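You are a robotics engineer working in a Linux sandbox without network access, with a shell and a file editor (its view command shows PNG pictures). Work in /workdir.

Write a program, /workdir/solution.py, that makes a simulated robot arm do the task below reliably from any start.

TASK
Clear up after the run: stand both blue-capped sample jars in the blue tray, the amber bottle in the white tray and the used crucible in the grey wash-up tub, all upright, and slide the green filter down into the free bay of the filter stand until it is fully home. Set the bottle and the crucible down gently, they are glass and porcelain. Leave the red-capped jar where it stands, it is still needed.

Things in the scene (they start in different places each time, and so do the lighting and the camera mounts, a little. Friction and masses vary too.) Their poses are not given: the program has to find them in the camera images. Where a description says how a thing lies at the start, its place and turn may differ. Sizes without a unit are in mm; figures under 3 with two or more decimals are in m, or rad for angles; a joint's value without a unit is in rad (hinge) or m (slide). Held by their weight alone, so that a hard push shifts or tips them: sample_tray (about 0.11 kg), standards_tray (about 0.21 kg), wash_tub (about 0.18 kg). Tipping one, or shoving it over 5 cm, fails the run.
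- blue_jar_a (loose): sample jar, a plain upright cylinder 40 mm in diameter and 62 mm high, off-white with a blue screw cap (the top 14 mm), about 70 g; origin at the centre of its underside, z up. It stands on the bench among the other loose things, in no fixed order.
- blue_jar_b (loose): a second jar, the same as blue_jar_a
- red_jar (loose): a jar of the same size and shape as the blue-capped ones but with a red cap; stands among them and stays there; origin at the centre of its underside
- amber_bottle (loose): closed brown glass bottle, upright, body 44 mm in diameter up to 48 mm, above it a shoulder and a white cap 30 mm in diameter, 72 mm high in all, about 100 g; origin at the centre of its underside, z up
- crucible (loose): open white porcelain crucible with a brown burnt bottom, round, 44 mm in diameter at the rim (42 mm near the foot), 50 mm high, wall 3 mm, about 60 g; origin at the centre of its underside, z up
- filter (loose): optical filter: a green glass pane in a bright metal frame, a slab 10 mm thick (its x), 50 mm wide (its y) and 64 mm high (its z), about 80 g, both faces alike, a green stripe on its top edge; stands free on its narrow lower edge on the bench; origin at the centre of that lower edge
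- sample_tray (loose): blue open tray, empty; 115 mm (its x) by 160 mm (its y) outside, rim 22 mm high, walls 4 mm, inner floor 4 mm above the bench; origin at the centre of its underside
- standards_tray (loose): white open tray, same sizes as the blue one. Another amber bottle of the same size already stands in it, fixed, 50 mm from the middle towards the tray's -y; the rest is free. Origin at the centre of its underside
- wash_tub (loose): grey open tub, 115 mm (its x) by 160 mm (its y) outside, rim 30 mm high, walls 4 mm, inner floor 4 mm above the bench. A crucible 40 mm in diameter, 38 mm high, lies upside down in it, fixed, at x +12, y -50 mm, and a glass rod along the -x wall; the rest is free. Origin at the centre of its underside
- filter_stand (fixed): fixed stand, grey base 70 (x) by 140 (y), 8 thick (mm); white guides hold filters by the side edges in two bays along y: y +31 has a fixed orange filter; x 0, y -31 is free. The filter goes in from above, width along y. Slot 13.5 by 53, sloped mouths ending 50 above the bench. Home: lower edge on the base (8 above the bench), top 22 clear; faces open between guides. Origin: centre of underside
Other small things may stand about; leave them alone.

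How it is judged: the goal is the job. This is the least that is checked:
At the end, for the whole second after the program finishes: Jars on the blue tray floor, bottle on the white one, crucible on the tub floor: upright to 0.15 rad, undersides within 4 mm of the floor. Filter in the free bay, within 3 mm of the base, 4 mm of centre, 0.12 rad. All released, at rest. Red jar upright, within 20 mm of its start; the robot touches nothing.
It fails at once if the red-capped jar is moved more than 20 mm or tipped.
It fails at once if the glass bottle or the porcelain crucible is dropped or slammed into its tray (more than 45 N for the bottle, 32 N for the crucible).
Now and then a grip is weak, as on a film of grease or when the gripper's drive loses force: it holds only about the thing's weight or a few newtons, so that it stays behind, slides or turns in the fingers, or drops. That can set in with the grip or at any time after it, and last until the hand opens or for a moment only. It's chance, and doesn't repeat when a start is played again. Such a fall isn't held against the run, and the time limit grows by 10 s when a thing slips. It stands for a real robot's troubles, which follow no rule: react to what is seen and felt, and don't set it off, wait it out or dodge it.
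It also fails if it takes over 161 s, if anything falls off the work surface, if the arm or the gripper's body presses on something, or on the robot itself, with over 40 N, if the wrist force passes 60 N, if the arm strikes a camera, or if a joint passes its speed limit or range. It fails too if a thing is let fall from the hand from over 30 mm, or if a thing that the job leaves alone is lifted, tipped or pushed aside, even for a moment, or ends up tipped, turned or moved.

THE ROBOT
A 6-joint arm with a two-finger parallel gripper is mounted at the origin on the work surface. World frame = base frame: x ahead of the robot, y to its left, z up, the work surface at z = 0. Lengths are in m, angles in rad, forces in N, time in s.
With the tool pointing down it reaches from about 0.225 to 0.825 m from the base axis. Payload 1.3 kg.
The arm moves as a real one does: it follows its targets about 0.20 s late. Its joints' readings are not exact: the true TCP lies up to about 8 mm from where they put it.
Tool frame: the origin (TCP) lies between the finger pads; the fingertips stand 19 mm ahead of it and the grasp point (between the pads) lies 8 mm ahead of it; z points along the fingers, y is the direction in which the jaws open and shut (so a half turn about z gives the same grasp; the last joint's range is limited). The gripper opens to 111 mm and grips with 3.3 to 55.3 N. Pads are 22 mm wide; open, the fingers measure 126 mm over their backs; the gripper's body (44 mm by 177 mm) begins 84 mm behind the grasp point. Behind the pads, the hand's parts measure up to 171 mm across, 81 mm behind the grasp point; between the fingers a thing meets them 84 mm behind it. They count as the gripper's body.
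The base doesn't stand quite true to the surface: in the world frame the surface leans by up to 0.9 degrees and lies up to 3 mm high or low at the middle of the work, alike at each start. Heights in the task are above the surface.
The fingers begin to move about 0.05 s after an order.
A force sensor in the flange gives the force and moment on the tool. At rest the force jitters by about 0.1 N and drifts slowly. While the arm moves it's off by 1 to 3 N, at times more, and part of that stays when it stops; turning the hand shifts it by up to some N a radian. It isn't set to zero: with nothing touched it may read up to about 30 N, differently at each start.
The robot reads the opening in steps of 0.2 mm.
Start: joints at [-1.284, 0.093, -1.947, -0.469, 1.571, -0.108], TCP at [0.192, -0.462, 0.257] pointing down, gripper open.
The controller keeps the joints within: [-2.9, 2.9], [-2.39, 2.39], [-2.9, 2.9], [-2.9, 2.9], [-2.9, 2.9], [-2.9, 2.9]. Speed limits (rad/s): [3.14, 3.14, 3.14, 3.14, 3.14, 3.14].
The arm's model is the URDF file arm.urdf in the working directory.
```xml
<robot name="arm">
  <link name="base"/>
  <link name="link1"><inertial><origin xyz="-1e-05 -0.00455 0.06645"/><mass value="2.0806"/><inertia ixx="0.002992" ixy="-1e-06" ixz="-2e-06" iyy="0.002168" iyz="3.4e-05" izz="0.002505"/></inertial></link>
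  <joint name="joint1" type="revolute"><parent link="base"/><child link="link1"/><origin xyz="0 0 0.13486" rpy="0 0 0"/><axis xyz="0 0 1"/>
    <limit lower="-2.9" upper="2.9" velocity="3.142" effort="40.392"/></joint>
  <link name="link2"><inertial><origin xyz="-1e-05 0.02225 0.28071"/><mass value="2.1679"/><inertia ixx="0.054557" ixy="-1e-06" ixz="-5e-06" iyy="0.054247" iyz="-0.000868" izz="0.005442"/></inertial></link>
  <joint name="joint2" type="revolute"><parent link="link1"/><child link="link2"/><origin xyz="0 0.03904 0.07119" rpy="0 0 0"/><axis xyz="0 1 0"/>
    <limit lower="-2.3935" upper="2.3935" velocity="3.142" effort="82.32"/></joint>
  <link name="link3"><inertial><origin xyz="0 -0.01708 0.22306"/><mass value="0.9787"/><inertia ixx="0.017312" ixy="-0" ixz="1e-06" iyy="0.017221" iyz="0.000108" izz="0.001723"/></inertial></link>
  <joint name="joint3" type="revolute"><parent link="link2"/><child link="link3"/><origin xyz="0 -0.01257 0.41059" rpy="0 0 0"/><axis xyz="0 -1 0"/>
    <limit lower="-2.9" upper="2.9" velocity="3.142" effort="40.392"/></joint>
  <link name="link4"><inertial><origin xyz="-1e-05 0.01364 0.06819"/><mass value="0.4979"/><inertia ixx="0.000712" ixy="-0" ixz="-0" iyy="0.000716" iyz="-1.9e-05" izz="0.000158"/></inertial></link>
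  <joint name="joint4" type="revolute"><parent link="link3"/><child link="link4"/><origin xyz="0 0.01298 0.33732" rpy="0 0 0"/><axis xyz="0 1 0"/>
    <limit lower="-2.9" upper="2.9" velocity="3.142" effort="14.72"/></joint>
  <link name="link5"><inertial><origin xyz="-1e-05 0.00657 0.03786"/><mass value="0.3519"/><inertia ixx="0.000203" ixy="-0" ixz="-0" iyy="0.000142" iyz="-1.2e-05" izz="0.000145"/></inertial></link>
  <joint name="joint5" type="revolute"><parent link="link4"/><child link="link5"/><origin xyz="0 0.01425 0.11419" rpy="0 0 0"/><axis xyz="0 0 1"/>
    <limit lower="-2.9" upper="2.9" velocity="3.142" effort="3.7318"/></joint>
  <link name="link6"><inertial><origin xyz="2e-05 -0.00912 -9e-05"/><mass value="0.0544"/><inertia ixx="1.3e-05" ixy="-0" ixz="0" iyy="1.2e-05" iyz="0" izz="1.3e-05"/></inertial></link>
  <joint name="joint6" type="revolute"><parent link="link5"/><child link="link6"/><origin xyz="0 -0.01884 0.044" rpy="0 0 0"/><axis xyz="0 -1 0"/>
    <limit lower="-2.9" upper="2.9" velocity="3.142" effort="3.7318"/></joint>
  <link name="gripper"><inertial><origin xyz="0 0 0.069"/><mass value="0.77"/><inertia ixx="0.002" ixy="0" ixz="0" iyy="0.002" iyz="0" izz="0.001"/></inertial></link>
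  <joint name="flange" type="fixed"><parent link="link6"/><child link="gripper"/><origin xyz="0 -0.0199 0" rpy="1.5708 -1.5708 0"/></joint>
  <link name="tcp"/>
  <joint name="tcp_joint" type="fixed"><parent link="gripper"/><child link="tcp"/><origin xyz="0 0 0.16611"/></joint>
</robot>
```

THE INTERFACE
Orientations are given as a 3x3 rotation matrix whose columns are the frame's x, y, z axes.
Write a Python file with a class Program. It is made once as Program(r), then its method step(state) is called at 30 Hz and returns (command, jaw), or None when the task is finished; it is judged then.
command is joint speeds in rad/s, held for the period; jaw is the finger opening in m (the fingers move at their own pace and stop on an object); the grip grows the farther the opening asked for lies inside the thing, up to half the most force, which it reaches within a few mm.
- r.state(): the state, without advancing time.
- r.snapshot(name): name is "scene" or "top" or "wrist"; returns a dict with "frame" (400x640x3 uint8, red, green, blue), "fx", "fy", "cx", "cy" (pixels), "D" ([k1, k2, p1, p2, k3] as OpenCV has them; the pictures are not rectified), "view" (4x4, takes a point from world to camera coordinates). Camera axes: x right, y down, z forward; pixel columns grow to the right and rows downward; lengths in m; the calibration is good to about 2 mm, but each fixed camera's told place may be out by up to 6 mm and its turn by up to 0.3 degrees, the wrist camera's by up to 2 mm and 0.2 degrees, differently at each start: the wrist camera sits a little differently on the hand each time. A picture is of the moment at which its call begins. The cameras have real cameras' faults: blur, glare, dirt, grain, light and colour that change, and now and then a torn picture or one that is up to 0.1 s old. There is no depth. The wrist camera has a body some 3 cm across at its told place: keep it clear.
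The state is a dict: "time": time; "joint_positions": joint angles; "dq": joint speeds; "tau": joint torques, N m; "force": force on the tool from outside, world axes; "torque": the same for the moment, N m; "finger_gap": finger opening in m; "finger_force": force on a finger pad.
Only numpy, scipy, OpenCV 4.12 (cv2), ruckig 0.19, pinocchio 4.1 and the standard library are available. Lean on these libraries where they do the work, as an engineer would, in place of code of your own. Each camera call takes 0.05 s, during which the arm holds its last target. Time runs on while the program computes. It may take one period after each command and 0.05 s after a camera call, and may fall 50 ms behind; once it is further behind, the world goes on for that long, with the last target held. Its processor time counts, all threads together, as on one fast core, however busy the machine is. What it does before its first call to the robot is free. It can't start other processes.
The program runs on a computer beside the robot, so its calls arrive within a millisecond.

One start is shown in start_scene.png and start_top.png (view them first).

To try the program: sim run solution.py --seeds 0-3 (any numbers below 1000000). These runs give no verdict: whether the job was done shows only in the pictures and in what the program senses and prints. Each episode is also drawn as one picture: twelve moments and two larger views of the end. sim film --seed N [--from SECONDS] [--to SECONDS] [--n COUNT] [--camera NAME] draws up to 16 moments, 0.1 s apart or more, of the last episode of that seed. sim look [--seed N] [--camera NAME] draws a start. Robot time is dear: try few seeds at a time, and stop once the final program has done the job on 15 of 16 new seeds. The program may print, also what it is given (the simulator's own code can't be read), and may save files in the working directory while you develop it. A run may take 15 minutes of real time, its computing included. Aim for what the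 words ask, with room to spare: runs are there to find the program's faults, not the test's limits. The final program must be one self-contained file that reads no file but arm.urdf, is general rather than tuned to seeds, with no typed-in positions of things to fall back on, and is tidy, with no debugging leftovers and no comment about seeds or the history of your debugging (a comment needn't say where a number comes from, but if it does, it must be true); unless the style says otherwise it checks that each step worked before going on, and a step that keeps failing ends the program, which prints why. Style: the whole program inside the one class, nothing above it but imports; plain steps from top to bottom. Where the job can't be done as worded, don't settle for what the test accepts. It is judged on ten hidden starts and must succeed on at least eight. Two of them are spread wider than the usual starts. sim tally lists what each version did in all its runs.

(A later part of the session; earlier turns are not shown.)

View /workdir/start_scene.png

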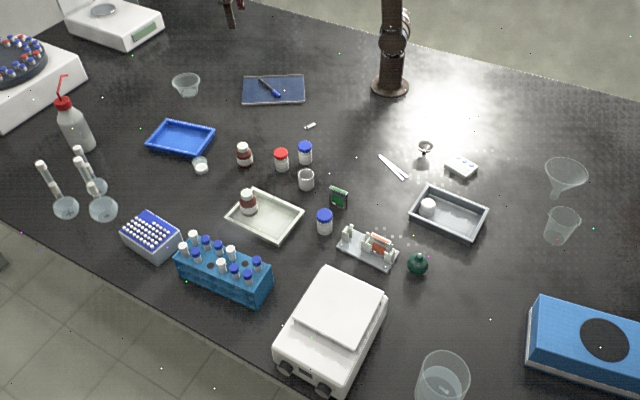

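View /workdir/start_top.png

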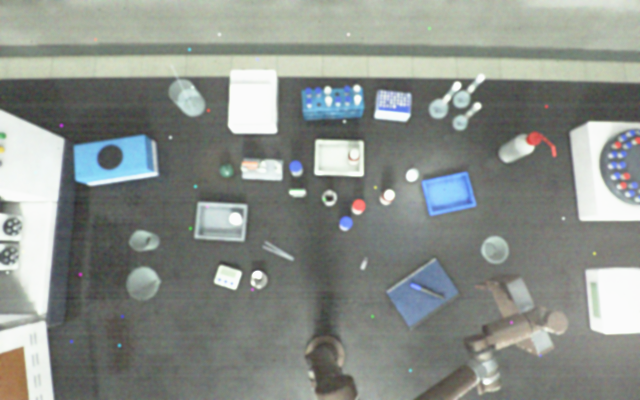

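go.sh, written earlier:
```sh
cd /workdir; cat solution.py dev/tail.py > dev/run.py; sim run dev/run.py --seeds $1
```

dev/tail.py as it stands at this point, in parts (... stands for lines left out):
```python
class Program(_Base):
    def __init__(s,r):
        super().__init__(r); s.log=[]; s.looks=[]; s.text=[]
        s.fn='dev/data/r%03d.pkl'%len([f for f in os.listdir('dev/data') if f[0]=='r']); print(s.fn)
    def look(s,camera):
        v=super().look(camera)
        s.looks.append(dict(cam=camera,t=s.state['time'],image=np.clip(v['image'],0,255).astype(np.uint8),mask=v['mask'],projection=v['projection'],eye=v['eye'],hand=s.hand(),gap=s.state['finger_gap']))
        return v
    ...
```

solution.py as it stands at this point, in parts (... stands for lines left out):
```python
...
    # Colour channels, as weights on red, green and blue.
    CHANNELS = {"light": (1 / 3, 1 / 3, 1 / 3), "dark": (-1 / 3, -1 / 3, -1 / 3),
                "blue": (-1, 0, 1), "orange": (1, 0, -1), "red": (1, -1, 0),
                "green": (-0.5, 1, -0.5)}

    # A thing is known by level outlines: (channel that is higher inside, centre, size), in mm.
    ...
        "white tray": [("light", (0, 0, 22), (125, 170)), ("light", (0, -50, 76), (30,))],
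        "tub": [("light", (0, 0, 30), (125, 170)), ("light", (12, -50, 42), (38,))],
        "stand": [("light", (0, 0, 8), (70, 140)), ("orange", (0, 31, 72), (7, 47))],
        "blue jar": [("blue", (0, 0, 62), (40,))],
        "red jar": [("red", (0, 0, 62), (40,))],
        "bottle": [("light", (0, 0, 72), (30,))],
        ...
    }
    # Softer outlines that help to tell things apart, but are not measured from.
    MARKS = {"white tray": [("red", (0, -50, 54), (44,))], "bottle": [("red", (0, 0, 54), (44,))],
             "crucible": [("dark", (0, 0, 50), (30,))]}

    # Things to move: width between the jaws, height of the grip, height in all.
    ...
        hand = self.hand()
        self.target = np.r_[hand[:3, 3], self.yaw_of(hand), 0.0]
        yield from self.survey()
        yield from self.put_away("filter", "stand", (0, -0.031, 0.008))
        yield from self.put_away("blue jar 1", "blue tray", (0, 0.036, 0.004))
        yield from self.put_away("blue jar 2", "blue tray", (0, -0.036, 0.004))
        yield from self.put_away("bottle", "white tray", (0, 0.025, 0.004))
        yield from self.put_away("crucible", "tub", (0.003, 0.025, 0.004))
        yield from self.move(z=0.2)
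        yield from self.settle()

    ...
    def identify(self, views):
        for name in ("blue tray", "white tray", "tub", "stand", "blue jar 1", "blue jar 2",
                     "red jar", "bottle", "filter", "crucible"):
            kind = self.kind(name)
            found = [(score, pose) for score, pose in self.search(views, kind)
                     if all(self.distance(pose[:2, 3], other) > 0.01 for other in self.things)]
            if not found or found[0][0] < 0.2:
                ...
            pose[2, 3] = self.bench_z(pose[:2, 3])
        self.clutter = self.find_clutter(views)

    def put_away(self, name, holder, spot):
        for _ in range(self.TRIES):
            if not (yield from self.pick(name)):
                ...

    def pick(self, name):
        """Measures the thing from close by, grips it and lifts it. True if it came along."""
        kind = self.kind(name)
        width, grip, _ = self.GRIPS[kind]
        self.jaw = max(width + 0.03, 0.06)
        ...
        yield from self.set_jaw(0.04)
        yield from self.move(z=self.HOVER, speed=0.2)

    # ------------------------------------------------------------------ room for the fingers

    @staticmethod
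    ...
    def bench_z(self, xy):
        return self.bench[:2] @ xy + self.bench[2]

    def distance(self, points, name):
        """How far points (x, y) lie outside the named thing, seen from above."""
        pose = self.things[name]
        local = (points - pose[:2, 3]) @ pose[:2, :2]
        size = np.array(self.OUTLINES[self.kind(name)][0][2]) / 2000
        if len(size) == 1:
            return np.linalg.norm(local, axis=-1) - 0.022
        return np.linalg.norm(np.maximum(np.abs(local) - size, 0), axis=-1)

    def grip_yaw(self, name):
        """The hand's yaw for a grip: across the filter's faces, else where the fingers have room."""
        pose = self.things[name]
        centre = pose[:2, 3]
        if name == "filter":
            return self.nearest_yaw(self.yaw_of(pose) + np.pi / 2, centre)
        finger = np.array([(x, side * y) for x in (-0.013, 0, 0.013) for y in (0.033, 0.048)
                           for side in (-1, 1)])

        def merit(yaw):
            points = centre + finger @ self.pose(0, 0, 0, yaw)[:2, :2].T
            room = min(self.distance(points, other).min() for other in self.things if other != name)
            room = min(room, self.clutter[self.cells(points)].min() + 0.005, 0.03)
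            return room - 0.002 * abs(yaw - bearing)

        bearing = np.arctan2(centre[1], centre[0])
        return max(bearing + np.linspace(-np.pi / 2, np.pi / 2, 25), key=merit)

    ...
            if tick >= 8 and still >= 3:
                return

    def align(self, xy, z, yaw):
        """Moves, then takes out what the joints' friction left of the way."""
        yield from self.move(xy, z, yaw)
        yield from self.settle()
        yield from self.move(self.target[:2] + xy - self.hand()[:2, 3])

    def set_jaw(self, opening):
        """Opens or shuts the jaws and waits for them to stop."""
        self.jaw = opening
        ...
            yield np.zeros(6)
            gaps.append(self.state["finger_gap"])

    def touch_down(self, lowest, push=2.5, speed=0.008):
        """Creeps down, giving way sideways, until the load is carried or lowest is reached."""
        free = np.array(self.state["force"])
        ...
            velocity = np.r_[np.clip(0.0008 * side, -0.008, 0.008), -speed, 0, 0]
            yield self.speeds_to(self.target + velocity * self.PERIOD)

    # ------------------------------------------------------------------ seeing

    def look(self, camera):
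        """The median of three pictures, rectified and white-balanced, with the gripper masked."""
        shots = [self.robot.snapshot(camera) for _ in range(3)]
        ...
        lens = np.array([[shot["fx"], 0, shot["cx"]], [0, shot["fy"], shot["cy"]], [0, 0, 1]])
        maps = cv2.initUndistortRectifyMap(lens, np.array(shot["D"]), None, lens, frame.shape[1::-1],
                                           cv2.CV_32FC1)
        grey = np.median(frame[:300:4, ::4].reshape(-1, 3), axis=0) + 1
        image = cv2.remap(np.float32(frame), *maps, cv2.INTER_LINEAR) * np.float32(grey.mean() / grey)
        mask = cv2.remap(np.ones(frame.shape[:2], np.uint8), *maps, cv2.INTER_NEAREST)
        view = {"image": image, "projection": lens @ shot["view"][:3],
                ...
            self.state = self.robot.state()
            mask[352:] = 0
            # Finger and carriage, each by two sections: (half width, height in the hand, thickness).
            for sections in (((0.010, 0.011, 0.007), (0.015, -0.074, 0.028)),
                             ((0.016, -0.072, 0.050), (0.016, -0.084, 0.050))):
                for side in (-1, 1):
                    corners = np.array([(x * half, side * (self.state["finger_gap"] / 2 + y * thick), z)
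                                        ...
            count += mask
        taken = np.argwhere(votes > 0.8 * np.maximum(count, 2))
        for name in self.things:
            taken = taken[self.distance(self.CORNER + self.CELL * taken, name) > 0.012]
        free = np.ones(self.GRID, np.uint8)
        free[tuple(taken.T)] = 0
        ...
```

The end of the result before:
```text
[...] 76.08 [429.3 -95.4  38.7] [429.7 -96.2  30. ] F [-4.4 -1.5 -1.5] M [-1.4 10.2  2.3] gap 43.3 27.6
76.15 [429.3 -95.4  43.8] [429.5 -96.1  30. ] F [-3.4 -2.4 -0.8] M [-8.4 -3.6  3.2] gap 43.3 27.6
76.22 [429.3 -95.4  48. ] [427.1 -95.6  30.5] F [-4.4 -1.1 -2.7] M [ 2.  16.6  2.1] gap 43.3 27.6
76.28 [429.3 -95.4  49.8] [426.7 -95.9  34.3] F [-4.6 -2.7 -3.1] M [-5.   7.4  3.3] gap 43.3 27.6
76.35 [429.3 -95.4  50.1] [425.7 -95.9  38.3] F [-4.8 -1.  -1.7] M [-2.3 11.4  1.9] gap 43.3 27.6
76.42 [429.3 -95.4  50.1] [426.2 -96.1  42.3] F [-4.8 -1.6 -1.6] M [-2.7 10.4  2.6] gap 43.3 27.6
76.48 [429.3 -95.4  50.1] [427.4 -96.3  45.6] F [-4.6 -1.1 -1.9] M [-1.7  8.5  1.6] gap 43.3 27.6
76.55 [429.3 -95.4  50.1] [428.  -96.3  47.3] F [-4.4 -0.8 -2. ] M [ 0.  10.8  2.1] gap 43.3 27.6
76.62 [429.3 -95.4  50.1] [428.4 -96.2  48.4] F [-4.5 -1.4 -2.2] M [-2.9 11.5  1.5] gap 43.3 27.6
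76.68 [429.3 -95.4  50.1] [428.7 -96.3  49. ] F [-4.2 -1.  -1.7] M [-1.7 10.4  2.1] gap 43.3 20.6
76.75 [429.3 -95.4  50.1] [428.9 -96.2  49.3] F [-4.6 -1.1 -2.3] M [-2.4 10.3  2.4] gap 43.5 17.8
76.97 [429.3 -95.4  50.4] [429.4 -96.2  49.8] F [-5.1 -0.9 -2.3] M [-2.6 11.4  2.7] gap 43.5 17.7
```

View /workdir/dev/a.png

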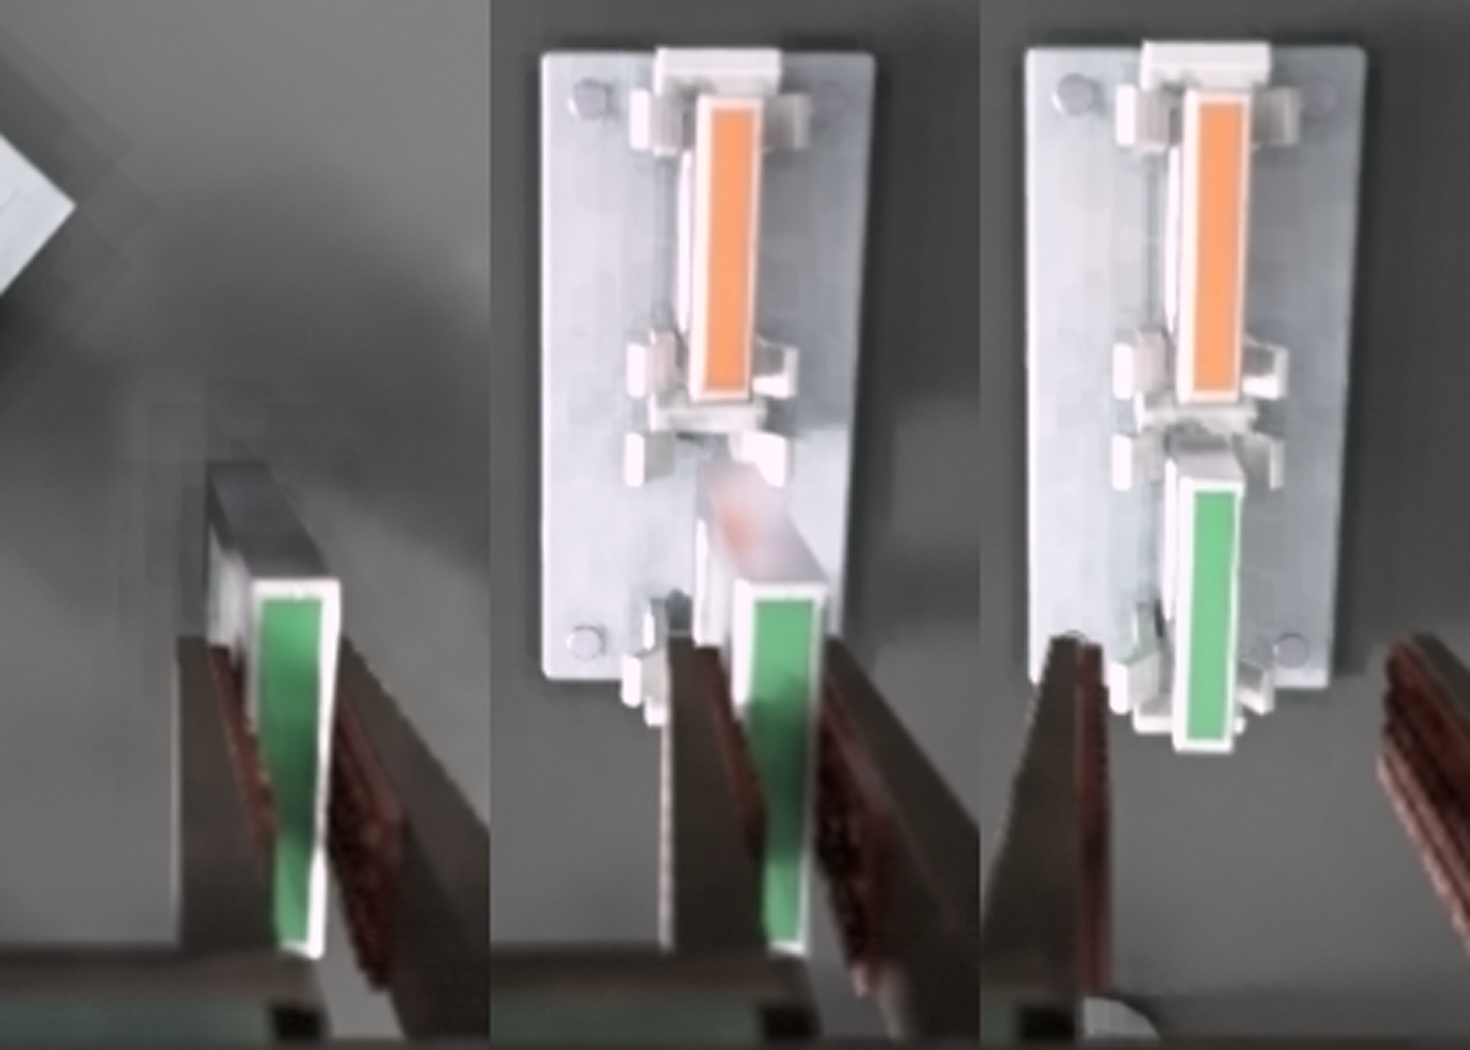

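```bash
cd /workdir; python - <<'E'
import re
s=open('solution.py').read()
def rep(a,b):
    global s
    assert s.count(a)==1,(s.count(a),a)
    s=s.replace(a,b)
def between(a,b,new):
    global s
    i=s.index(a); j=s.index(b,i); s=s[:i]+new+s[j:]
rep('''"green": (-0.5, 1, -0.5)}''','''"green": (-0.5, 1, -0.5), "violet": (0.8, -1.8, 1)}''')
rep('''"blue jar": [("blue", (0, 0, 62), (40,))]''','''"blue jar": [("violet", (0, 0, 62), (40,))]''')
rep('''"crucible": [("dark", (0, 0, 50), (30,))]}''','''"crucible": [("dark", (0, 0, 50), (30,))], "blue jar": [("blue", (0, 0, 62), (40,))]}''')
between('    def put_away(','    # ------------------------------------------------------------------ room','''    def put_away(self, name):
        for _ in range(self.TRIES):
            if (yield from self.pick(name)):
                yield from self.carry(name, self.goal(name))
                if name == "filter":
                    yield from self.insert_filter()
                else:
                    yield from self.set_down(name, self.goal(name))
                if (yield from self.is_in_place(name)):
                    self.say(f"The {name} is in place.")
                    return
            yield from self.find_again(name)
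        raise RuntimeError(f"the {name} could not be put away in {self.TRIES} tries")

    def goal(self, name):
        holder, spot = self.PLACES[name]
        return self.things[holder] @ self.pose(*spot)

    def pick(self, name):
        """Measures the thing from close by, grips it and lifts it. True if it came along."""
        kind = self.kind(name)
        width, grip, _ = self.GRIPS[kind]
        self.jaw = max(width + 0.03, 0.06)
        yield from self.move(self.things[name][:2, 3], self.HOVER, self.grip_yaw(name))
        yield from self.settle()
        pose, agreement = self.fit([self.look("wrist")], kind, self.things[name])
        self.say(f"{name} seen {(pose[:3, 3] - self.things[name][:3, 3]).round(4)} {agreement:.2f}") #DBG
        if agreement < 0.45:
            self.say(f"The {name} is not where it was.")
            return False
        self.things[name] = pose
        self.jaw = width + 0.022
        yield from self.move(pose[:2, 3], self.HOVER - 0.015, self.grip_yaw(name) if name == "filter" else None)
        if not (yield from self.move(z=pose[2, 3] + grip, speed=0.1, max_force=12)):
            self.say(f"The fingers met something on the way to the {name}.")
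            yield from self.move(z=self.HOVER)
            return False
        yield from self.settle()
        yield from self.set_jaw(0.0)
        if abs(self.state["finger_gap"] - width) > 0.004:
            self.say(f"The jaws did not shut on the {name} as they should.")
            yield from self.let_go(name)
            return False

        # Note how it sits in the hand, lift it a little and see whether it still sits so.
        self.held = np.linalg.inv(self.hand()) @ pose
        self.held[1, 3] = 0.0
        self.held = np.linalg.inv(self.hand()) @ self.look_at_held(kind)[0]
        self.say(f"held {self.held[:3, 3]}") #DBG
        yield from self.move(z=pose[2, 3] + grip + 0.015, speed=0.1)
        yield from self.settle()
        if self.has_slipped(name):
            yield from self.lower(name, pose[2, 3] + grip)
            return False
        yield from self.move(z=pose[2, 3] + grip + self.CARRY, speed=0.2)
        return True

    def look_at_held(self, kind):
        return self.fit([self.look("wrist", holding=True)], kind, self.hand() @ self.held, z_slack=0.004)

    def is_empty(self):
        return self.state["finger_gap"] < 0.004

    def has_slipped(self, name):
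        """Whether the thing has left the fingers or moved in them since it was gripped."""
        if self.is_empty():
            self.say(f"The {name} has slipped out of the fingers.")
            return True
        pose, agreement = self.look_at_held(self.kind(name))
        shift = (np.linalg.inv(self.hand()) @ pose - self.held)[:3, 3]
        self.say(f"  in hand {shift.round(4)} {agreement:.2f} gap {self.state['finger_gap']:.4f} f {self.state['finger_force']:.1f}") #DBG
        slipped = agreement < 0.3 or np.linalg.norm(shift) > (0.002 if name == "filter" else 0.004)
        if slipped:
            self.say(f"The {name} has moved in the fingers.")
        return slipped

    def carry(self, name, goal):
        """Takes the thing to above a pose, around the red jar. Stops early if it is dropped."""
        yaw = self.nearest_yaw(self.yaw_of(goal) + np.pi / 2, goal[:2, 3],
                               2 * np.pi if name == "filter" else np.pi)
        start, red = self.target[:2], self.things["red jar"][:2, 3]
        way = goal[:2, 3] - start
        share = (red - start) @ way / max(way @ way, 1e-6)
        aside = start + share * way - red
        stops = [(goal[:2, 3], yaw)]
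        if 0.1 < share < 1 and np.linalg.norm(aside) < 0.06:
            stops.insert(0, (red + 0.08 * aside / np.linalg.norm(aside), self.target[3] + share * (yaw - self.target[3])))
        for xy, turn in stops:
            for speeds in self.move(xy, None, turn, speed=0.3):
                if not self.is_empty():
                    self.things[name][:2, 3] = self.hand()[:2, 3]
                yield speeds
        yield from self.settle()

    def set_down(self, name, pose):
        """Stands the thing down below the hand; if it has slipped, it may hang a good deal lower."""
        height = pose[2, 3] + self.GRIPS[self.kind(name)][1]
        margin = 0.045 if self.has_slipped(name) else 0.012
        if not self.is_empty():
            self.things[name] = pose.copy()
            yield from self.move(z=height + margin, speed=0.1, max_force=8)
            yield from self.settle()
            yield from self.lower(name, height)

    def lower(self, name, height):
        """Creeps down until the thing stands, which should be with the hand at this height, and lets go."""
        if not self.is_empty():
            yield from self.feel_down(height - 0.008, 2.5)
            self.say(f"touch {self.hand()[2, 3] - height:.4f}") #DBG
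        yield from self.let_go(name)

    def let_go(self, name):
        yield from self.set_jaw(self.GRIPS[self.kind(name)][0] + 0.022)
        yield from self.move(z=max(self.HOVER, self.target[2]), speed=0.2)

    def insert_filter(self):
        """Lines the filter up with the bay, both in one picture, and feels it down the slot."""
        grip = self.GRIPS["filter"][1]
        for _ in range(self.TRIES):
            if self.has_slipped("filter"):
                break
            for _ in range(2):
                self.things["stand"], agreement = self.fit([self.look("wrist")], "stand", self.things["stand"], 0.003)
                if agreement < 0.4:
                    raise RuntimeError("the stand is not to be seen from above it")
                bay = self.goal("filter")
                held = self.hand() @ self.held
                miss = bay[:2, 3] - held[:2, 3]
                turn = self.wrap(self.yaw_of(bay) - self.yaw_of(held), np.pi)
                self.say(f"stand {bay[:3, 3].round(4)} {agreement:.2f} miss {miss.round(4)} {turn:.3f}") #DBG
                yield from self.move(self.target[:2] + miss, bay[2, 3] + grip + 0.052, self.target[3] + turn, speed=0.1)
                yield from self.settle()
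            home = bay[2, 3] + grip
            yield from self.feel_down(home - 0.008, 5.0, speed=0.014, stop_below=home + 0.006)
            self.say(f"touch {self.hand()[2, 3] - home:.4f} moved {self.hand()[:2, 3] - bay[:2, 3]}") #DBG
            if self.is_empty() or self.hand()[2, 3] < home + 0.006:
                self.things["filter"] = bay
                yield from self.let_go("filter")
                return
            self.say("The filter stuck on its way down.")
            yield from self.move(z=home + 0.08, speed=0.05)
            yield from self.settle()
        if not self.is_empty():
            yield from self.move(z=self.filter_rest[2, 3] + grip + self.CARRY + 0.01)
            yield from self.carry("filter", self.filter_rest)
            yield from self.set_down("filter", self.filter_rest)

    def is_in_place(self, name):
        """Looks from above whether the thing stands upright on its spot."""
        goal = self.goal(name)
        if np.linalg.norm(self.things[name][:2, 3] - goal[:2, 3]) > 0.01:
            return False
        yield from self.set_jaw(0.07)
        pose, agreement = self.fit([self.look("wrist")], self.kind(name), goal)
        self.say(f"{name} placed {(pose[:3, 3] - goal[:3, 3]).round(4)} {agreement:.2f}") #DBG
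        self.things[name] = pose
        return agreement > 0.45 and np.linalg.norm((pose - goal)[:3, 3]) < (0.004 if name == "filter" else 0.01)

    def find_again(self, name):
        """Looks for the thing from three sides of where it was last known to be."""
        self.jaw = 0.111
        last = self.things.pop(name)[:2, 3]
        bearing = np.arctan2(last[1], last[0])
        views = []
        yield from self.move(z=max(self.target[2], 0.15))
        for turn in (-0.17, 0.0, 0.17):
            radius = np.clip(np.linalg.norm(last) - 0.02, 0.35, 0.68)
            yield from self.move(radius * np.array([np.cos(bearing + turn), np.sin(bearing + turn)]), 0.26, bearing + turn)
            yield from self.settle()
            views.append(self.look("wrist"))
        self.locate(name, views)

    def locate(self, name, views):
        kind = self.kind(name)
        found = [(score, pose) for score, pose in self.search(views, kind)
                 if all(self.distance(pose[:2, 3], other) > 0.005 for other in self.things)]
        self.say(f"{name} {[(round(s, 2), p[:2, 3].round(3)) for s, p in found[:3]]}") #DBG
        if not found or found[0][0] < 0.25:
            raise RuntimeError(f"the {name} is not to be seen")
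        self.things[name] = self.fit(views[-5:], kind, found[0][1], z_slack=0.005)[0]

''')
between('            kind = self.kind(name)\n            found','        places =','            self.locate(name, views)\n')
between('        yield from self.put_away("filter"','        yield from self.move(z=0.2)','''        self.filter_rest = self.things["filter"].copy()
        for name in self.PLACES:
            yield from self.put_away(name)
''')
rep('''    TRIES = 4
''','''    CARRY = 0.1
    TRIES = 4

    # Where each thing goes: its holder and the spot in the holder's frame.
    PLACES = {"blue jar 1": ("blue tray", (0, 0.034, 0.004)),
              "blue jar 2": ("blue tray", (0, -0.034, 0.004)),
              "bottle": ("white tray", (0, 0.025, 0.004)),
              "crucible": ("tub", (0.003, 0.025, 0.004)),
              "filter": ("stand", (0, -0.031, 0.008))}
''')
between('        pose = self.things[name]\n        local','    def grip_yaw','''        pose = self.things[name]
        local = (points - pose[:2, 3]) @ pose[:2, :2]
        distances = []
        for _, centre, size in self.OUTLINES[self.kind(name)]:
            offset = np.abs(local - np.array(centre[:2]) / 1000)
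            if len(size) == 1:
                distances.append(np.linalg.norm(offset, axis=-1) - 0.022)
                continue
            beyond = offset - np.array(size) / 2000
            distances.append(np.linalg.norm(np.maximum(beyond, 0), axis=-1))
            if name in self.TRAYS and not solid:
                distances[-1] += np.maximum(-beyond.max(axis=-1) - 0.009, 0)
        return np.min(distances, axis=0)

''')
rep('def distance(self, points, name):','def distance(self, points, name, solid=False):')
rep('self.CELL * taken, name)','self.CELL * taken, name, solid=True)')
rep("if all(self.distance(pose[:2, 3], other) > 0.005 for other in self.things)]","if all(self.distance(pose[:2, 3], other, kind in self.TRAYS) > 0.005 for other in self.things)]")
rep('''    # Where each thing goes''','''    TRAYS = ("blue tray", "white tray", "tub")

    # Where each thing goes''')
between('    def align(','    def set_jaw','')
between('    def touch_down','    # ------------------------------------------------------------------ seeing','''    def feel_down(self, lowest, push, speed=0.01, stop_below=np.inf):
        """Creeps down, giving way sideways, until it is pushed back from below stop_below, reaches
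        lowest, or makes no headway."""
        forces = []
        for _ in range(4):
            yield np.zeros(6)
            forces.append(self.state["force"])
        free = np.mean(forces, axis=0)
        for _ in range(int(((self.target[2] - lowest) / speed + 4) / self.PERIOD)):
            forces.append(self.state["force"])
            force = np.mean(forces[-2:], axis=0) - free
            near = self.hand()[2, 3] < stop_below
            if self.target[2] < lowest or self.is_empty() or (near and force[2] > push):
                return
            side = np.clip(0.0015 * (force[:2] - np.clip(force[:2], -1.2, 1.2)), -0.006, 0.006)
            down = speed * (0.7 if near else np.clip(1.3 - force[2] / 4, -0.5, 1))
            yield self.speeds_to(self.target + np.r_[side, -down, 0, 0] * self.PERIOD)

''')
rep('def look(self, camera):','def look(self, camera, holding=False):')
rep('''((0.010, 0.011, 0.007), (0.015, -0.074, 0.028)),
                             ((0.016, -0.072, 0.050), (0.016, -0.084, 0.050))):''','''((0.010, -0.016 if holding else 0.011, 0.007), (0.015, -0.074, 0.020)),
                             ((0.016, -0.072, 0.036), (0.016, -0.084, 0.036))):''')
rep('''        grey = np.median(frame[:300:4, ::4].reshape(-1, 3), axis=0) + 1
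''','''        sample = frame[:300:4, ::4].reshape(-1, 3) + 1.0
        tint = np.ptp(sample, axis=1) / sample.max(axis=1)
        grey = np.median(sample[tint <= np.quantile(tint, 0.6)], axis=0)
''')
open('solution.py','w').write(s)
t=open('dev/tail.py').read()
t=t.replace("def look(s,camera):\n        v=super().look(camera)","def look(s,camera,**k):\n        v=super().look(camera,**k)")
t=t.replace("s.fn='dev/data/r%03d.pkl'%len([f for f in os.listdir('dev/data') if f[0]=='r']); print(s.fn)","s.fn='dev/data/%s_%s.pkl'%(TAG,os.urandom(2).hex()); print(s.fn)")
open('dev/tail.py','w').write(t)
open('dev/go.sh','w').write('''cd /workdir; (cat solution.py; echo "TAG='$2'; DROP=${3:-None}"; cat dev/tail.py) > dev/run.py; sim run dev/run.py --seeds $1\n''')
E
sed -i 's/((0.010, -0.016 if/((0.010, -0.016 if/' solution.py; time bash dev/go.sh 6-9 b
```

```text
seed 6: ran (92.62 s, 3.08 s of it while the program computed)
  peaks (forces smoothed over 0.04 s; joint_speed as a share of its limit): {'wrist_N': 6.22, 'joint_speed': 0.47}
  printed:
    dev/data/b_f819.pkl
    [  8.7 s] blue tray [(0.85, array([ 0.586, -0.212])), (0.85, array([ 0.586, -0.212])), (0.55, array([ 0.586, -0.19 ]))]
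    [  8.7 s] white tray [(0.54, array([0.68 , 0.212])), (0.37, array([0.564, 0.454])), (0.31, array([0.564, 0.454]))]
    [  8.7 s] tub [(0.71, array([0.562, 0.45 ])), (0.4, array([0.562, 0.45 ])), (0.29, array([0.564, 0.472]))]
    [  8.7 s] stand [(0.73, array([ 0.466, -0.42 ])), (0.47, array([ 0.464, -0.396])), (0.39, array([ 0.46 , -0.376]))]
    [  8.7 s] blue jar 1 [(0.84, array([0.638, 0.072])), (0.83, array([ 0.458, -0.194])), (0.4, array([ 0.842, -0.28 ]))]
    [  8.7 s] blue jar 2 [(0.83, array([ 0.458, -0.194])), (0.4, array([ 0.842, -0.28 ])), (0.3, array([ 0.852, -0.206]))]
    [  8.7 s] red jar [(0.89, array([ 0.508, -0.042])), (0.3, array([ 0.876, -0.014])), (0.23, array([ 0.51 , -0.022]))]
    [  8.7 s] bottle [(0.54, array([0.54 , 0.144])), (0.3, array([ 0.848, -0.544])), (0.29, array([ 0.808, -0.28 ]))]
    [  8.7 s] filter [(0.59, array([ 0.594, -0.08 ])), (0.59, array([ 0.594, -0.08 ])), (0.3, array([ 0.578, -0.094]))]
    [  8.7 s] crucible [(0.45, array([ 0.42 , -0.092])), (0.12, array([0.248, 0.214])), (0.06, array([ 0.878, -0.21 ]))]
    [  8.7 s] bench [ 0.0152 -0.0064 -0.0092]
    [ 13.8 s] blue jar 1 seen [-0.0004 -0.0001  0.0001] 1.00
    [ 16.1 s] held [0.0012 0.0009 0.0386]
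    [ 17.2 s]   in hand [ 0.0014 -0.0001 -0.0016] 0.85 gap 0.0396 f 10.2
    [ 21.5 s]   in hand [-0.0002  0.002  -0.001 ] 0.51 gap 0.0396 f 10.2
    [ 25.9 s] touch -0.0068
    [ 27.8 s] blue jar 1 placed [-0.001  -0.0009 -0.    ] 0.73
    [ 27.8 s] The blue jar 1 is in place.
    [ 29.9 s] blue jar 2 seen [-0.0005  0.0007  0.0001] 0.94
    [ 32.2 s] held [-0.0016  0.0021  0.0388]
    [ 33.2 s]   in hand [-0.      0.     -0.0007] 0.86 gap 0.0393 f 27.6
    [ 36.2 s]   in hand [ 0.0005  0.0003 -0.0009] 0.76 gap 0.0393 f 27.6
    [ 39.9 s] touch -0.0000
    [ 41.6 s] blue jar 2 placed [ 0.0004 -0.0004  0.0001] 0.69
    [ 41.6 s] The blue jar 2 is in place.
    [ 44.8 s] bottle seen [-0.0017  0.0005  0.    ] 1.00
    [ 47.2 s] held [-0.0024  0.0015  0.0337]
    [ 48.3 s]   in hand [ 0.0002 -0.0002 -0.0003] 1.00 gap 0.0433 f 27.6
    [ 51.5 s]   in hand [ 0.0012  0.0001 -0.0008] 0.77 gap 0.0433 f 27.6
    [ 55.1 s] touch -0.0001
    [ 56.9 s] bottle placed [0.0022 0.0001 0.    ] 0.98
    [ 56.9 s] The bottle is in place.
    [ 59.5 s] crucible seen [-0.0006 -0.0004  0.0001] 0.97
    [ 62.0 s] held [-0.0012  0.0018  0.0326]
    [ 63.0 s]   in hand [ 0.0004 -0.0002 -0.001 ] 0.94 gap 0.0422 f 27.6
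    [ 67.4 s]   in hand [-0.0001 -0.0004 -0.0008] 0.87 gap 0.0422 f 27.6
    [ 71.3 s] touch -0.0006
    [ 73.0 s] crucible placed [0.0037 0.0003 0.0001] 0.95
    [ 73.0 s] The crucible is in place.
    [ 75.7 s] filter seen [-0.0008 -0.0006  0.    ] 0.95
    [ 77.8 s] held [-0.0003  0.0017  0.0559]
    [ 78.8 s]   in hand [-0.0003 -0.0001 -0.0001] 0.82 gap 0.0099 f 27.6
    [ 82.1 s]   in hand [-0.0002 -0.0002 -0.0003] 0.81 gap 0.0099 f 27.6
    [ 82.3 s] stand [ 0.4726 -0.448   0.0096] 0.86 miss [-0.0001  0.0037] 0.002
    [ 83.4 s] stand [ 0.4727 -0.4473  0.0105] 0.92 miss [0.0001 0.0009] 0.004
    [ 88.2 s] touch 0.0016 moved [ 0.0005 -0.0031]
    [ 90.2 s] filter placed [ 0.0016 -0.0034  0.0002] 0.99
    [ 90.2 s] The filter is in place.
    [ 91.3 s] Job done.
seed 7: ran (94.29 s, 3.04 s of it while the program computed)
  peaks (forces smoothed over 0.04 s; joint_speed as a share of its limit): {'wrist_N': 7.9, 'joint_speed': 0.48}
  printed:
    dev/data/b_90e1.pkl
    [  8.7 s] blue tray [(0.85, array([0.544, 0.234])), (0.85, array([0.544, 0.234])), (0.5, array([0.542, 0.214]))]
    [  8.7 s] white tray [(0.59, array([ 0.35 , -0.276])), (0.41, array([ 0.68 , -0.168])), (0.34, array([ 0.35 , -0.276]))]
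    [  8.7 s] tub [(0.87, array([ 0.678, -0.17 ])), (0.5, array([ 0.678, -0.17 ])), (0.34, array([ 0.674, -0.196]))]
    [  8.7 s] stand [(0.71, array([0.404, 0.34 ])), (0.48, array([0.4  , 0.362])), (0.43, array([0.406, 0.32 ]))]
    [  8.7 s] blue jar 1 [(0.86, array([ 0.426, -0.122])), (0.85, array([0.614, 0.026])), (0.38, array([ 0.846, -0.278]))]
    [  8.7 s] blue jar 2 [(0.85, array([0.614, 0.026])), (0.38, array([ 0.846, -0.278])), (0.28, array([ 0.848, -0.258]))]
    [  8.7 s] red jar [(0.9, array([0.49, 0.01])), (0.29, array([ 0.876, -0.012])), (0.23, array([0.492, 0.03 ]))]
    [  8.7 s] bottle [(0.6, array([ 0.544, -0.086])), (0.29, array([ 0.856, -0.544])), (0.29, array([ 0.81 , -0.278]))]
    [  8.7 s] filter [(0.71, array([ 0.536, -0.188])), (0.71, array([ 0.536, -0.188])), (0.37, array([ 0.556, -0.196]))]
    [  8.7 s] crucible [(0.34, array([0.428, 0.118])), (0.19, array([0.25 , 0.214])), (0.07, array([ 0.878, -0.22 ]))]
    [  8.7 s] bench [ 0.0097 -0.009  -0.0062]
    [ 14.3 s] blue jar 1 seen [0.0014 0.0006 0.    ] 0.98
    [ 16.6 s] held [-0.0025  0.0005  0.0403]
    [ 17.7 s]   in hand [-0.0006 -0.      0.0005] 0.97 gap 0.0393 f 27.6
    [ 22.2 s]   in hand [ 0.0021 -0.0012 -0.0013] 0.75 gap 0.0393 f 27.6
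    [ 25.6 s] touch 0.0011
    [ 27.4 s] blue jar 1 placed [ 0.0003 -0.0003 -0.    ] 0.94
    [ 27.4 s] The blue jar 1 is in place.
    [ 29.6 s] blue jar 2 seen [-0.0009  0.0012  0.    ] 0.98
    [ 32.0 s] held [-0.0011 -0.0002  0.0393]
    [ 33.0 s]   in hand [ 0.001  -0.0001 -0.0011] 0.78 gap 0.0393 f 27.6
    [ 36.7 s]   in hand [ 0.0014 -0.0016 -0.0015] 0.78 gap 0.0393 f 27.6
    [ 40.4 s] touch 0.0002
    [ 42.2 s] blue jar 2 placed [ 0.0016 -0.0002 -0.    ] 0.96
    [ 42.2 s] The blue jar 2 is in place.
    [ 44.7 s] bottle seen [-0.0014  0.0011  0.    ] 1.00
    [ 47.1 s] held [-0.0022  0.0001  0.0338]
    [ 48.1 s]   in hand [ 0.0001 -0.     -0.0002] 0.98 gap 0.0433 f 27.6
    [ 51.3 s]   in hand [ 0.0006  0.0001 -0.0005] 0.95 gap 0.0433 f 27.6
    [ 54.9 s] touch 0.0003
    [ 56.7 s] bottle placed [-0.0004 -0.0014 -0.    ] 0.58
    [ 56.7 s] The bottle is in place.
    [ 59.5 s] crucible seen [0.0004 0.001  0.    ] 1.00
    [ 62.0 s] held [-0.0017  0.      0.0334]
    [ 63.0 s]   in hand [-0.      0.0001 -0.0004] 0.96 gap 0.0422 f 5.8
    [ 67.1 s]   in hand [0.0007 0.0004 0.    ] 0.88 gap 0.0422 f 5.8
    [ 71.5 s] touch -0.0052
    [ 73.2 s] crucible placed [ 0.0011 -0.0008  0.0001] 0.98
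    [ 73.2 s] The crucible is in place.
    [ 75.5 s] filter seen [-0.0023  0.0013  0.    ] 1.00
    [ 77.6 s] held [-0.0011  0.0005  0.0559]
    [ 78.6 s]   in hand [-0.     -0.     -0.0001] 1.00 gap 0.0099 f 27.6
    [ 83.5 s]   in hand [-0.0005 -0.0001 -0.0002] 0.85 gap 0.0099 f 27.6
    [ 83.6 s] stand [0.4082 0.3126 0.0034] 0.77 miss [-0.0022  0.0035] 0.001
    [ 84.9 s] stand [0.4078 0.3127 0.0039] 0.96 miss [-0.0005 -0.0002] -0.001
    [ 89.8 s] touch -0.0006 moved [ 0.001  -0.0022]
    [ 91.8 s] filter placed [ 0.0008 -0.0012 -0.    ] 0.99
    [ 91.8 s] The filter is in place.
    [ 93.0 s] Job done.
seed 8: ran (105.69 s, 3.08 s of it while the program computed)
  peaks (forces smoothed over 0.04 s; joint_speed as a share of its limit): {'wrist_N': 7.51, 'joint_speed': 0.4}
  printed:
    dev/data/b_ebf6.pkl
    [  8.7 s] blue tray [(0.86, array([0.678, 0.086])), (0.86, array([0.678, 0.086])), (0.51, array([0.676, 0.106]))]
    [  8.7 s] white tray [(0.64, array([ 0.62 , -0.214])), (0.32, array([ 0.62 , -0.214])), (0.26, array([ 0.338, -0.41 ]))]
    [  8.7 s] tub [(0.86, array([ 0.34 , -0.408])), (0.44, array([ 0.34 , -0.408])), (0.35, array([ 0.338, -0.388]))]
    [  8.7 s] stand [(0.67, array([0.56 , 0.346])), (0.43, array([0.554, 0.368])), (0.38, array([0.564, 0.326]))]
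    [  8.7 s] blue jar 1 [(0.84, array([ 0.366, -0.21 ])), (0.78, array([0.484, 0.104])), (0.29, array([ 0.84 , -0.288]))]
    [  8.7 s] blue jar 2 [(0.78, array([0.484, 0.104])), (0.29, array([ 0.84 , -0.288])), (0.28, array([ 0.21 , -0.356]))]
    [  8.7 s] red jar [(0.85, array([0.538, 0.158])), (0.24, array([ 0.876, -0.02 ])), (0.2, array([0.54 , 0.178]))]
    [  8.7 s] bottle [(0.52, array([ 0.476, -0.088])), (0.3, array([0.268, 0.216])), (0.27, array([ 0.852, -0.554]))]
    [  8.7 s] filter [(0.61, array([0.44, 0.  ])), (0.61, array([0.44, 0.  ])), (0.34, array([ 0.424, -0.014]))]
    [  8.7 s] crucible [(0.45, array([ 0.514, -0.01 ])), (0.21, array([0.25 , 0.214])), (0.06, array([ 0.796, -0.494]))]
    [  8.7 s] bench [ 0.0162 -0.0108 -0.0104]
    [ 14.5 s] blue jar 1 seen [-0.0008  0.0015  0.    ] 0.96
    [ 16.8 s] held [-0.001  -0.0008  0.0391]
    [ 17.9 s]   in hand [ 0.0071 -0.0032  0.0006] 0.76 gap 0.0398 f 1.7
    [ 17.9 s] The blue jar 1 has moved in the fingers.
    [ 21.3 s] touch -0.0069
    [ 27.4 s] blue jar 1 [(0.94, array([ 0.368, -0.21 ])), (0.3, array([ 0.612, -0.008])), (0.23, array([0.612, 0.088]))]
    [ 29.1 s] blue jar 1 seen [-0.0008  0.0012  0.    ] 0.98
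    [ 31.5 s] held [ 0.0004 -0.001   0.0384]
    [ 32.5 s]   in hand [ 0.0008 -0.0004 -0.0012] 0.81 gap 0.0393 f 23.4
    [ 36.7 s]   in hand [ 0.0009 -0.0008 -0.0012] 0.62 gap 0.0393 f 23.4
    [ 40.6 s] touch -0.0016
    [ 42.4 s] blue jar 1 placed [0.0011 0.     0.    ] 0.92
    [ 42.4 s] The blue jar 1 is in place.
    [ 44.2 s] blue jar 2 seen [-0.0008  0.0001  0.0001] 0.96
    [ 46.6 s] held [ 0.0004 -0.0004  0.0392]
    [ 47.6 s]   in hand [ 0.001  -0.0006 -0.0011] 0.58 gap 0.0393 f 27.5
    [ 50.3 s]   in hand [ 0.0006 -0.0002 -0.0008] 0.72 gap 0.0393 f 27.5
    [ 53.9 s] touch -0.0002
    [ 55.7 s] blue jar 2 placed [0.0018 0.0006 0.    ] 0.69
    [ 55.7 s] The blue jar 2 is in place.
    [ 57.7 s] bottle seen [-0.0015  0.0001  0.    ] 1.00
    [ 60.1 s] held [-0.0013 -0.0007  0.0335]
    [ 61.2 s]   in hand [ 0.0002 -0.0002 -0.0004] 0.98 gap 0.0433 f 27.5
    [ 64.9 s]   in hand [ 0.0009  0.0004 -0.0007] 0.95 gap 0.0433 f 27.5
    [ 68.6 s] touch 0.0002
    [ 70.3 s] bottle placed [-0.0005 -0.0022 -0.    ] 0.94
    [ 70.3 s] The bottle is in place.
    [ 72.9 s] crucible seen [-0.0016  0.0006  0.0001] 1.00
    [ 75.3 s] held [-0.0018  0.      0.033 ]
    [ 76.3 s]   in hand [ 0.0003 -0.0001 -0.0007] 0.99 gap 0.0427 f 27.6
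    [ 79.6 s]   in hand [ 0.0004  0.0004 -0.0006] 0.86 gap 0.0427 f 27.6
    [ 82.9 s] touch 0.0017
    [ 84.7 s] crucible placed [-0.0011 -0.001   0.0001] 0.97
    [ 84.7 s] The crucible is in place.
    [ 87.7 s] filter seen [-0.0012 -0.0009  0.0001] 1.00
    [ 89.9 s] held [-0.0002  0.0005  0.0558]
    [ 91.0 s]   in hand [ 0.0001 -0.0002 -0.0002] 0.93 gap 0.0099 f 27.6
    [ 95.1 s]   in hand [-0.0003 -0.0004 -0.0002] 0.78 gap 0.0099 f 27.6
    [ 95.3 s] stand [0.5653 0.3193 0.0031] 0.83 miss [-0.0032  0.0028] -0.005
    [ 96.5 s] stand [0.5652 0.3189 0.003 ] 0.85 miss [-0.0003 -0.0007] -0.000
    [101.2 s] touch 0.0010 moved [ 0.0002 -0.0008]
    [103.2 s] filter placed [ 0.0007 -0.0006  0.0001] 0.97
    [103.2 s] The filter is in place.
    [104.4 s] Job done.
seed 9: stopped at 161.01 s: out of time (161.01 s, 3.41 s of it while the program computed)
  peaks (forces smoothed over 0.04 s; joint_speed as a share of its limit): {'wrist_N': 11.67, 'joint_speed': 0.51}
  printed:
    dev/data/b_fd30.pkl
    [  8.7 s] blue tray [(0.75, array([0.658, 0.234])), (0.75, array([0.658, 0.234])), (0.45, array([0.656, 0.214]))]
    [  8.7 s] white tray [(0.48, array([0.492, 0.404])), (0.29, array([0.492, 0.404])), (0.26, array([ 0.616, -0.106]))]
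    [  8.7 s] tub [(0.77, array([ 0.614, -0.108])), (0.43, array([ 0.614, -0.108])), (0.32, array([ 0.618, -0.084]))]
    [  8.7 s] stand [(0.73, array([ 0.47 , -0.306])), (0.5, array([ 0.462, -0.244])), (0.44, array([ 0.468, -0.286]))]
    [  8.7 s] blue jar 1 [(0.74, array([ 0.486, -0.156])), (0.71, array([0.554, 0.076])), (0.28, array([ 0.228, -0.312]))]
    [  8.7 s] blue jar 2 [(0.71, array([0.554, 0.076])), (0.28, array([ 0.228, -0.312])), (0.22, array([0.552, 0.096]))]
    [  8.7 s] red jar [(0.79, array([ 0.494, -0.08 ])), (0.27, array([ 0.878, -0.114])), (0.25, array([ 0.876, -0.01 ]))]
    [  8.7 s] bottle [(0.45, array([0.53 , 0.154])), (0.26, array([ 0.304, -0.124])), (0.26, array([ 0.86 , -0.542]))]
    [  8.7 s] filter [(0.51, array([0.454, 0.008])), (0.51, array([0.454, 0.008])), (0.22, array([0.728, 0.618]))]
    [  8.7 s] crucible [(0.43, array([0.626, 0.106])), (0.11, array([0.252, 0.218])), (0.07, array([0.386, 0.63 ]))]
    [  8.7 s] bench [ 0.0165 -0.0066 -0.0122]
    [ 14.3 s] blue jar 1 seen [-0.0025  0.0023  0.    ] 0.90
    [ 16.7 s] held [-0.0023  0.0023  0.0392]
    [ 17.6 s]   in hand [-0.001   0.0001 -0.    ] 1.00 gap 0.0393 f 27.7
    [ 22.4 s]   in hand [-0.0001 -0.0005 -0.0003] 0.80 gap 0.0393 f 27.6
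    [ 26.2 s] touch -0.0008
    [ 28.0 s] blue jar 1 placed [0.0021 0.0014 0.    ] 0.90
    [ 28.0 s] The blue jar 1 is in place.
    [ 29.6 s] blue jar 2 seen [-0.0013  0.      0.0001] 0.90
    [ 31.9 s] held [-0.0003  0.0015  0.0388]
    [ 33.0 s]   in hand [ 0.0007 -0.0005 -0.0011] 0.62 gap 0.0393 f 27.5
    [ 36.1 s]   in hand [-0.     -0.0019 -0.001 ] 0.59 gap 0.0393 f 27.5
    [ 39.9 s] touch -0.0006
    [ 41.7 s] blue jar 2 placed [0.0032 0.0007 0.    ] 0.83
    [ 41.7 s] The blue jar 2 is in place.
    [ 43.8 s] bottle seen [-0.0029 -0.0002  0.    ] 1.00
    [ 46.2 s] held [-0.0029  0.0017  0.0333]
    [ 47.3 s]   in hand [ 0.0003 -0.0001 -0.0005] 1.00 gap 0.0433 f 27.6
    [ 50.8 s]   in hand [ 0.0009  0.0003 -0.0004] 0.71 gap 0.0433 f 27.6
    [ 54.4 s] touch 0.0004
    [ 56.2 s] bottle placed [0.0029 0.0005 0.    ] 0.75
    [ 56.2 s] The bottle is in place.
    [ 58.2 s] crucible seen [-0.0007  0.0001  0.0001] 0.84
    [ 60.6 s] held [0.0009 0.0016 0.0324]
    [ 61.7 s]   in hand [ 0.0005 -0.0004 -0.0011] 0.82 gap 0.0431 f 27.6
    [ 64.4 s]   in hand [ 0.0005 -0.0003 -0.0012] 0.80 gap 0.0431 f 27.6
    [ 67.9 s] touch 0.0007
    [ 69.7 s] crucible placed [ 0.0036 -0.001   0.0002] 0.86
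    [ 69.7 s] The crucible is in place.
    [ 72.8 s] filter seen [-0.0022  0.0029  0.0001] 0.99
    [ 75.0 s] held [-0.0016  0.0004  0.0559]
    [ 76.0 s]   in hand [ 0.      0.0015 -0.    ] 0.56 gap 0.0099 f 27.6
    [ 80.8 s]   in hand [-0.0004  0.0013 -0.    ] 0.89 gap 0.0099 f 27.6
    [ 81.0 s] stand [ 0.4739 -0.3334  0.0061] 0.91 miss [0.0015 0.0066] 0.119
    [ 82.1 s] stand [ 0.4738 -0.3333  0.0069] 0.92 miss [-0.0005  0.0001] -0.003
    [ 91.0 s] touch 0.0323 moved [-0.0019 -0.0015]
    [ 91.0 s] The filter stuck on its way down.
    [ 92.6 s]   in hand [-0.0004  0.0016 -0.    ] 0.97 gap 0.0099 f 27.6
    [ 92.8 s] stand [ 0.4739 -0.3333  0.0075] 0.90 miss [0.0007 0.0039] 0.001
    [ 94.0 s] stand [ 0.4741 -0.3332  0.0081] 0.94 miss [0.0001 0.0003] 0.003
    [102.8 s] touch 0.0320 moved [-0.0025  0.0007]
    [102.8 s] The filter stuck on its way down.
    [104.5 s]   in hand [-0.0002  0.0013  0.    ] 0.79 gap 0.0099 f 27.6
    [104.6 s] stand [ 0.474  -0.3335  0.0085] 0.93 miss [ 0.0024 -0.0011] -0.002
    [105.7 s] stand [ 0.4737 -0.3331  0.0087] 0.91 miss [-0.0001  0.0011] 0.001
    [114.6 s] touch 0.0308 moved [-0.0018 -0.0023]
    [114.6 s] The filter stuck on its way down.
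    [116.3 s]   in hand [-0.0004  0.001  -0.    ] 0.80 gap 0.0099 f 27.6
    [116.4 s] stand [ 0.4739 -0.3334  0.0089] 0.90 miss [0.0018 0.002 ] 0.001
    [117.5 s] stand [ 0.4737 -0.3331  0.009 ] 0.91 miss [-0.0003  0.0006] -0.001
    [126.4 s] touch 0.0311 moved [-0.0023  0.0002]
    [126.4 s] The filter stuck on its way down.
    [131.6 s]   in hand [-0.0007  0.0018 -0.0001] 0.73 gap 0.0099 f 27.6
    [135.3 s] touch 0.0008
    [142.9 s] filter [(0.81, array([0.454, 0.008])), (0.81, array([0.454, 0.008])), (0.47, array([0.444, 0.026]))]
    [145.3 s] filter seen [-0.0026  0.0022  0.0001] 1.00
    [147.5 s] held [-0.0022  0.0012  0.0559]
    [148.6 s]   in hand [-0.0001  0.0006 -0.    ] 0.76 gap 0.0099 f 27.6
    [153.4 s]   in hand [-0.0003  0.0002 -0.    ] 0.68 gap 0.0099 f 27.6
    [153.6 s] stand [ 0.4737 -0.3336  0.0086] 0.91 miss [-0.0011  0.0027] 0.055
    [154.7 s] stand [ 0.4741 -0.3335  0.0086] 0.98 miss [0.0004 0.0007] 0.003
    [159.9 s] touch 0.0003 moved [-0.0012 -0.003 ]
seed 6 drawn, picture: /workdir/pics/film_12_6.png
seed 7 drawn, picture: /workdir/pics/film_12_7.png
seed 8 drawn, picture: /workdir/pics/film_12_8.png
seed 9 drawn, picture: /workdir/pics/film_12_9.png
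4 run

real	2m46.275s
user	0m0.022s
sys	0m0.014s
```

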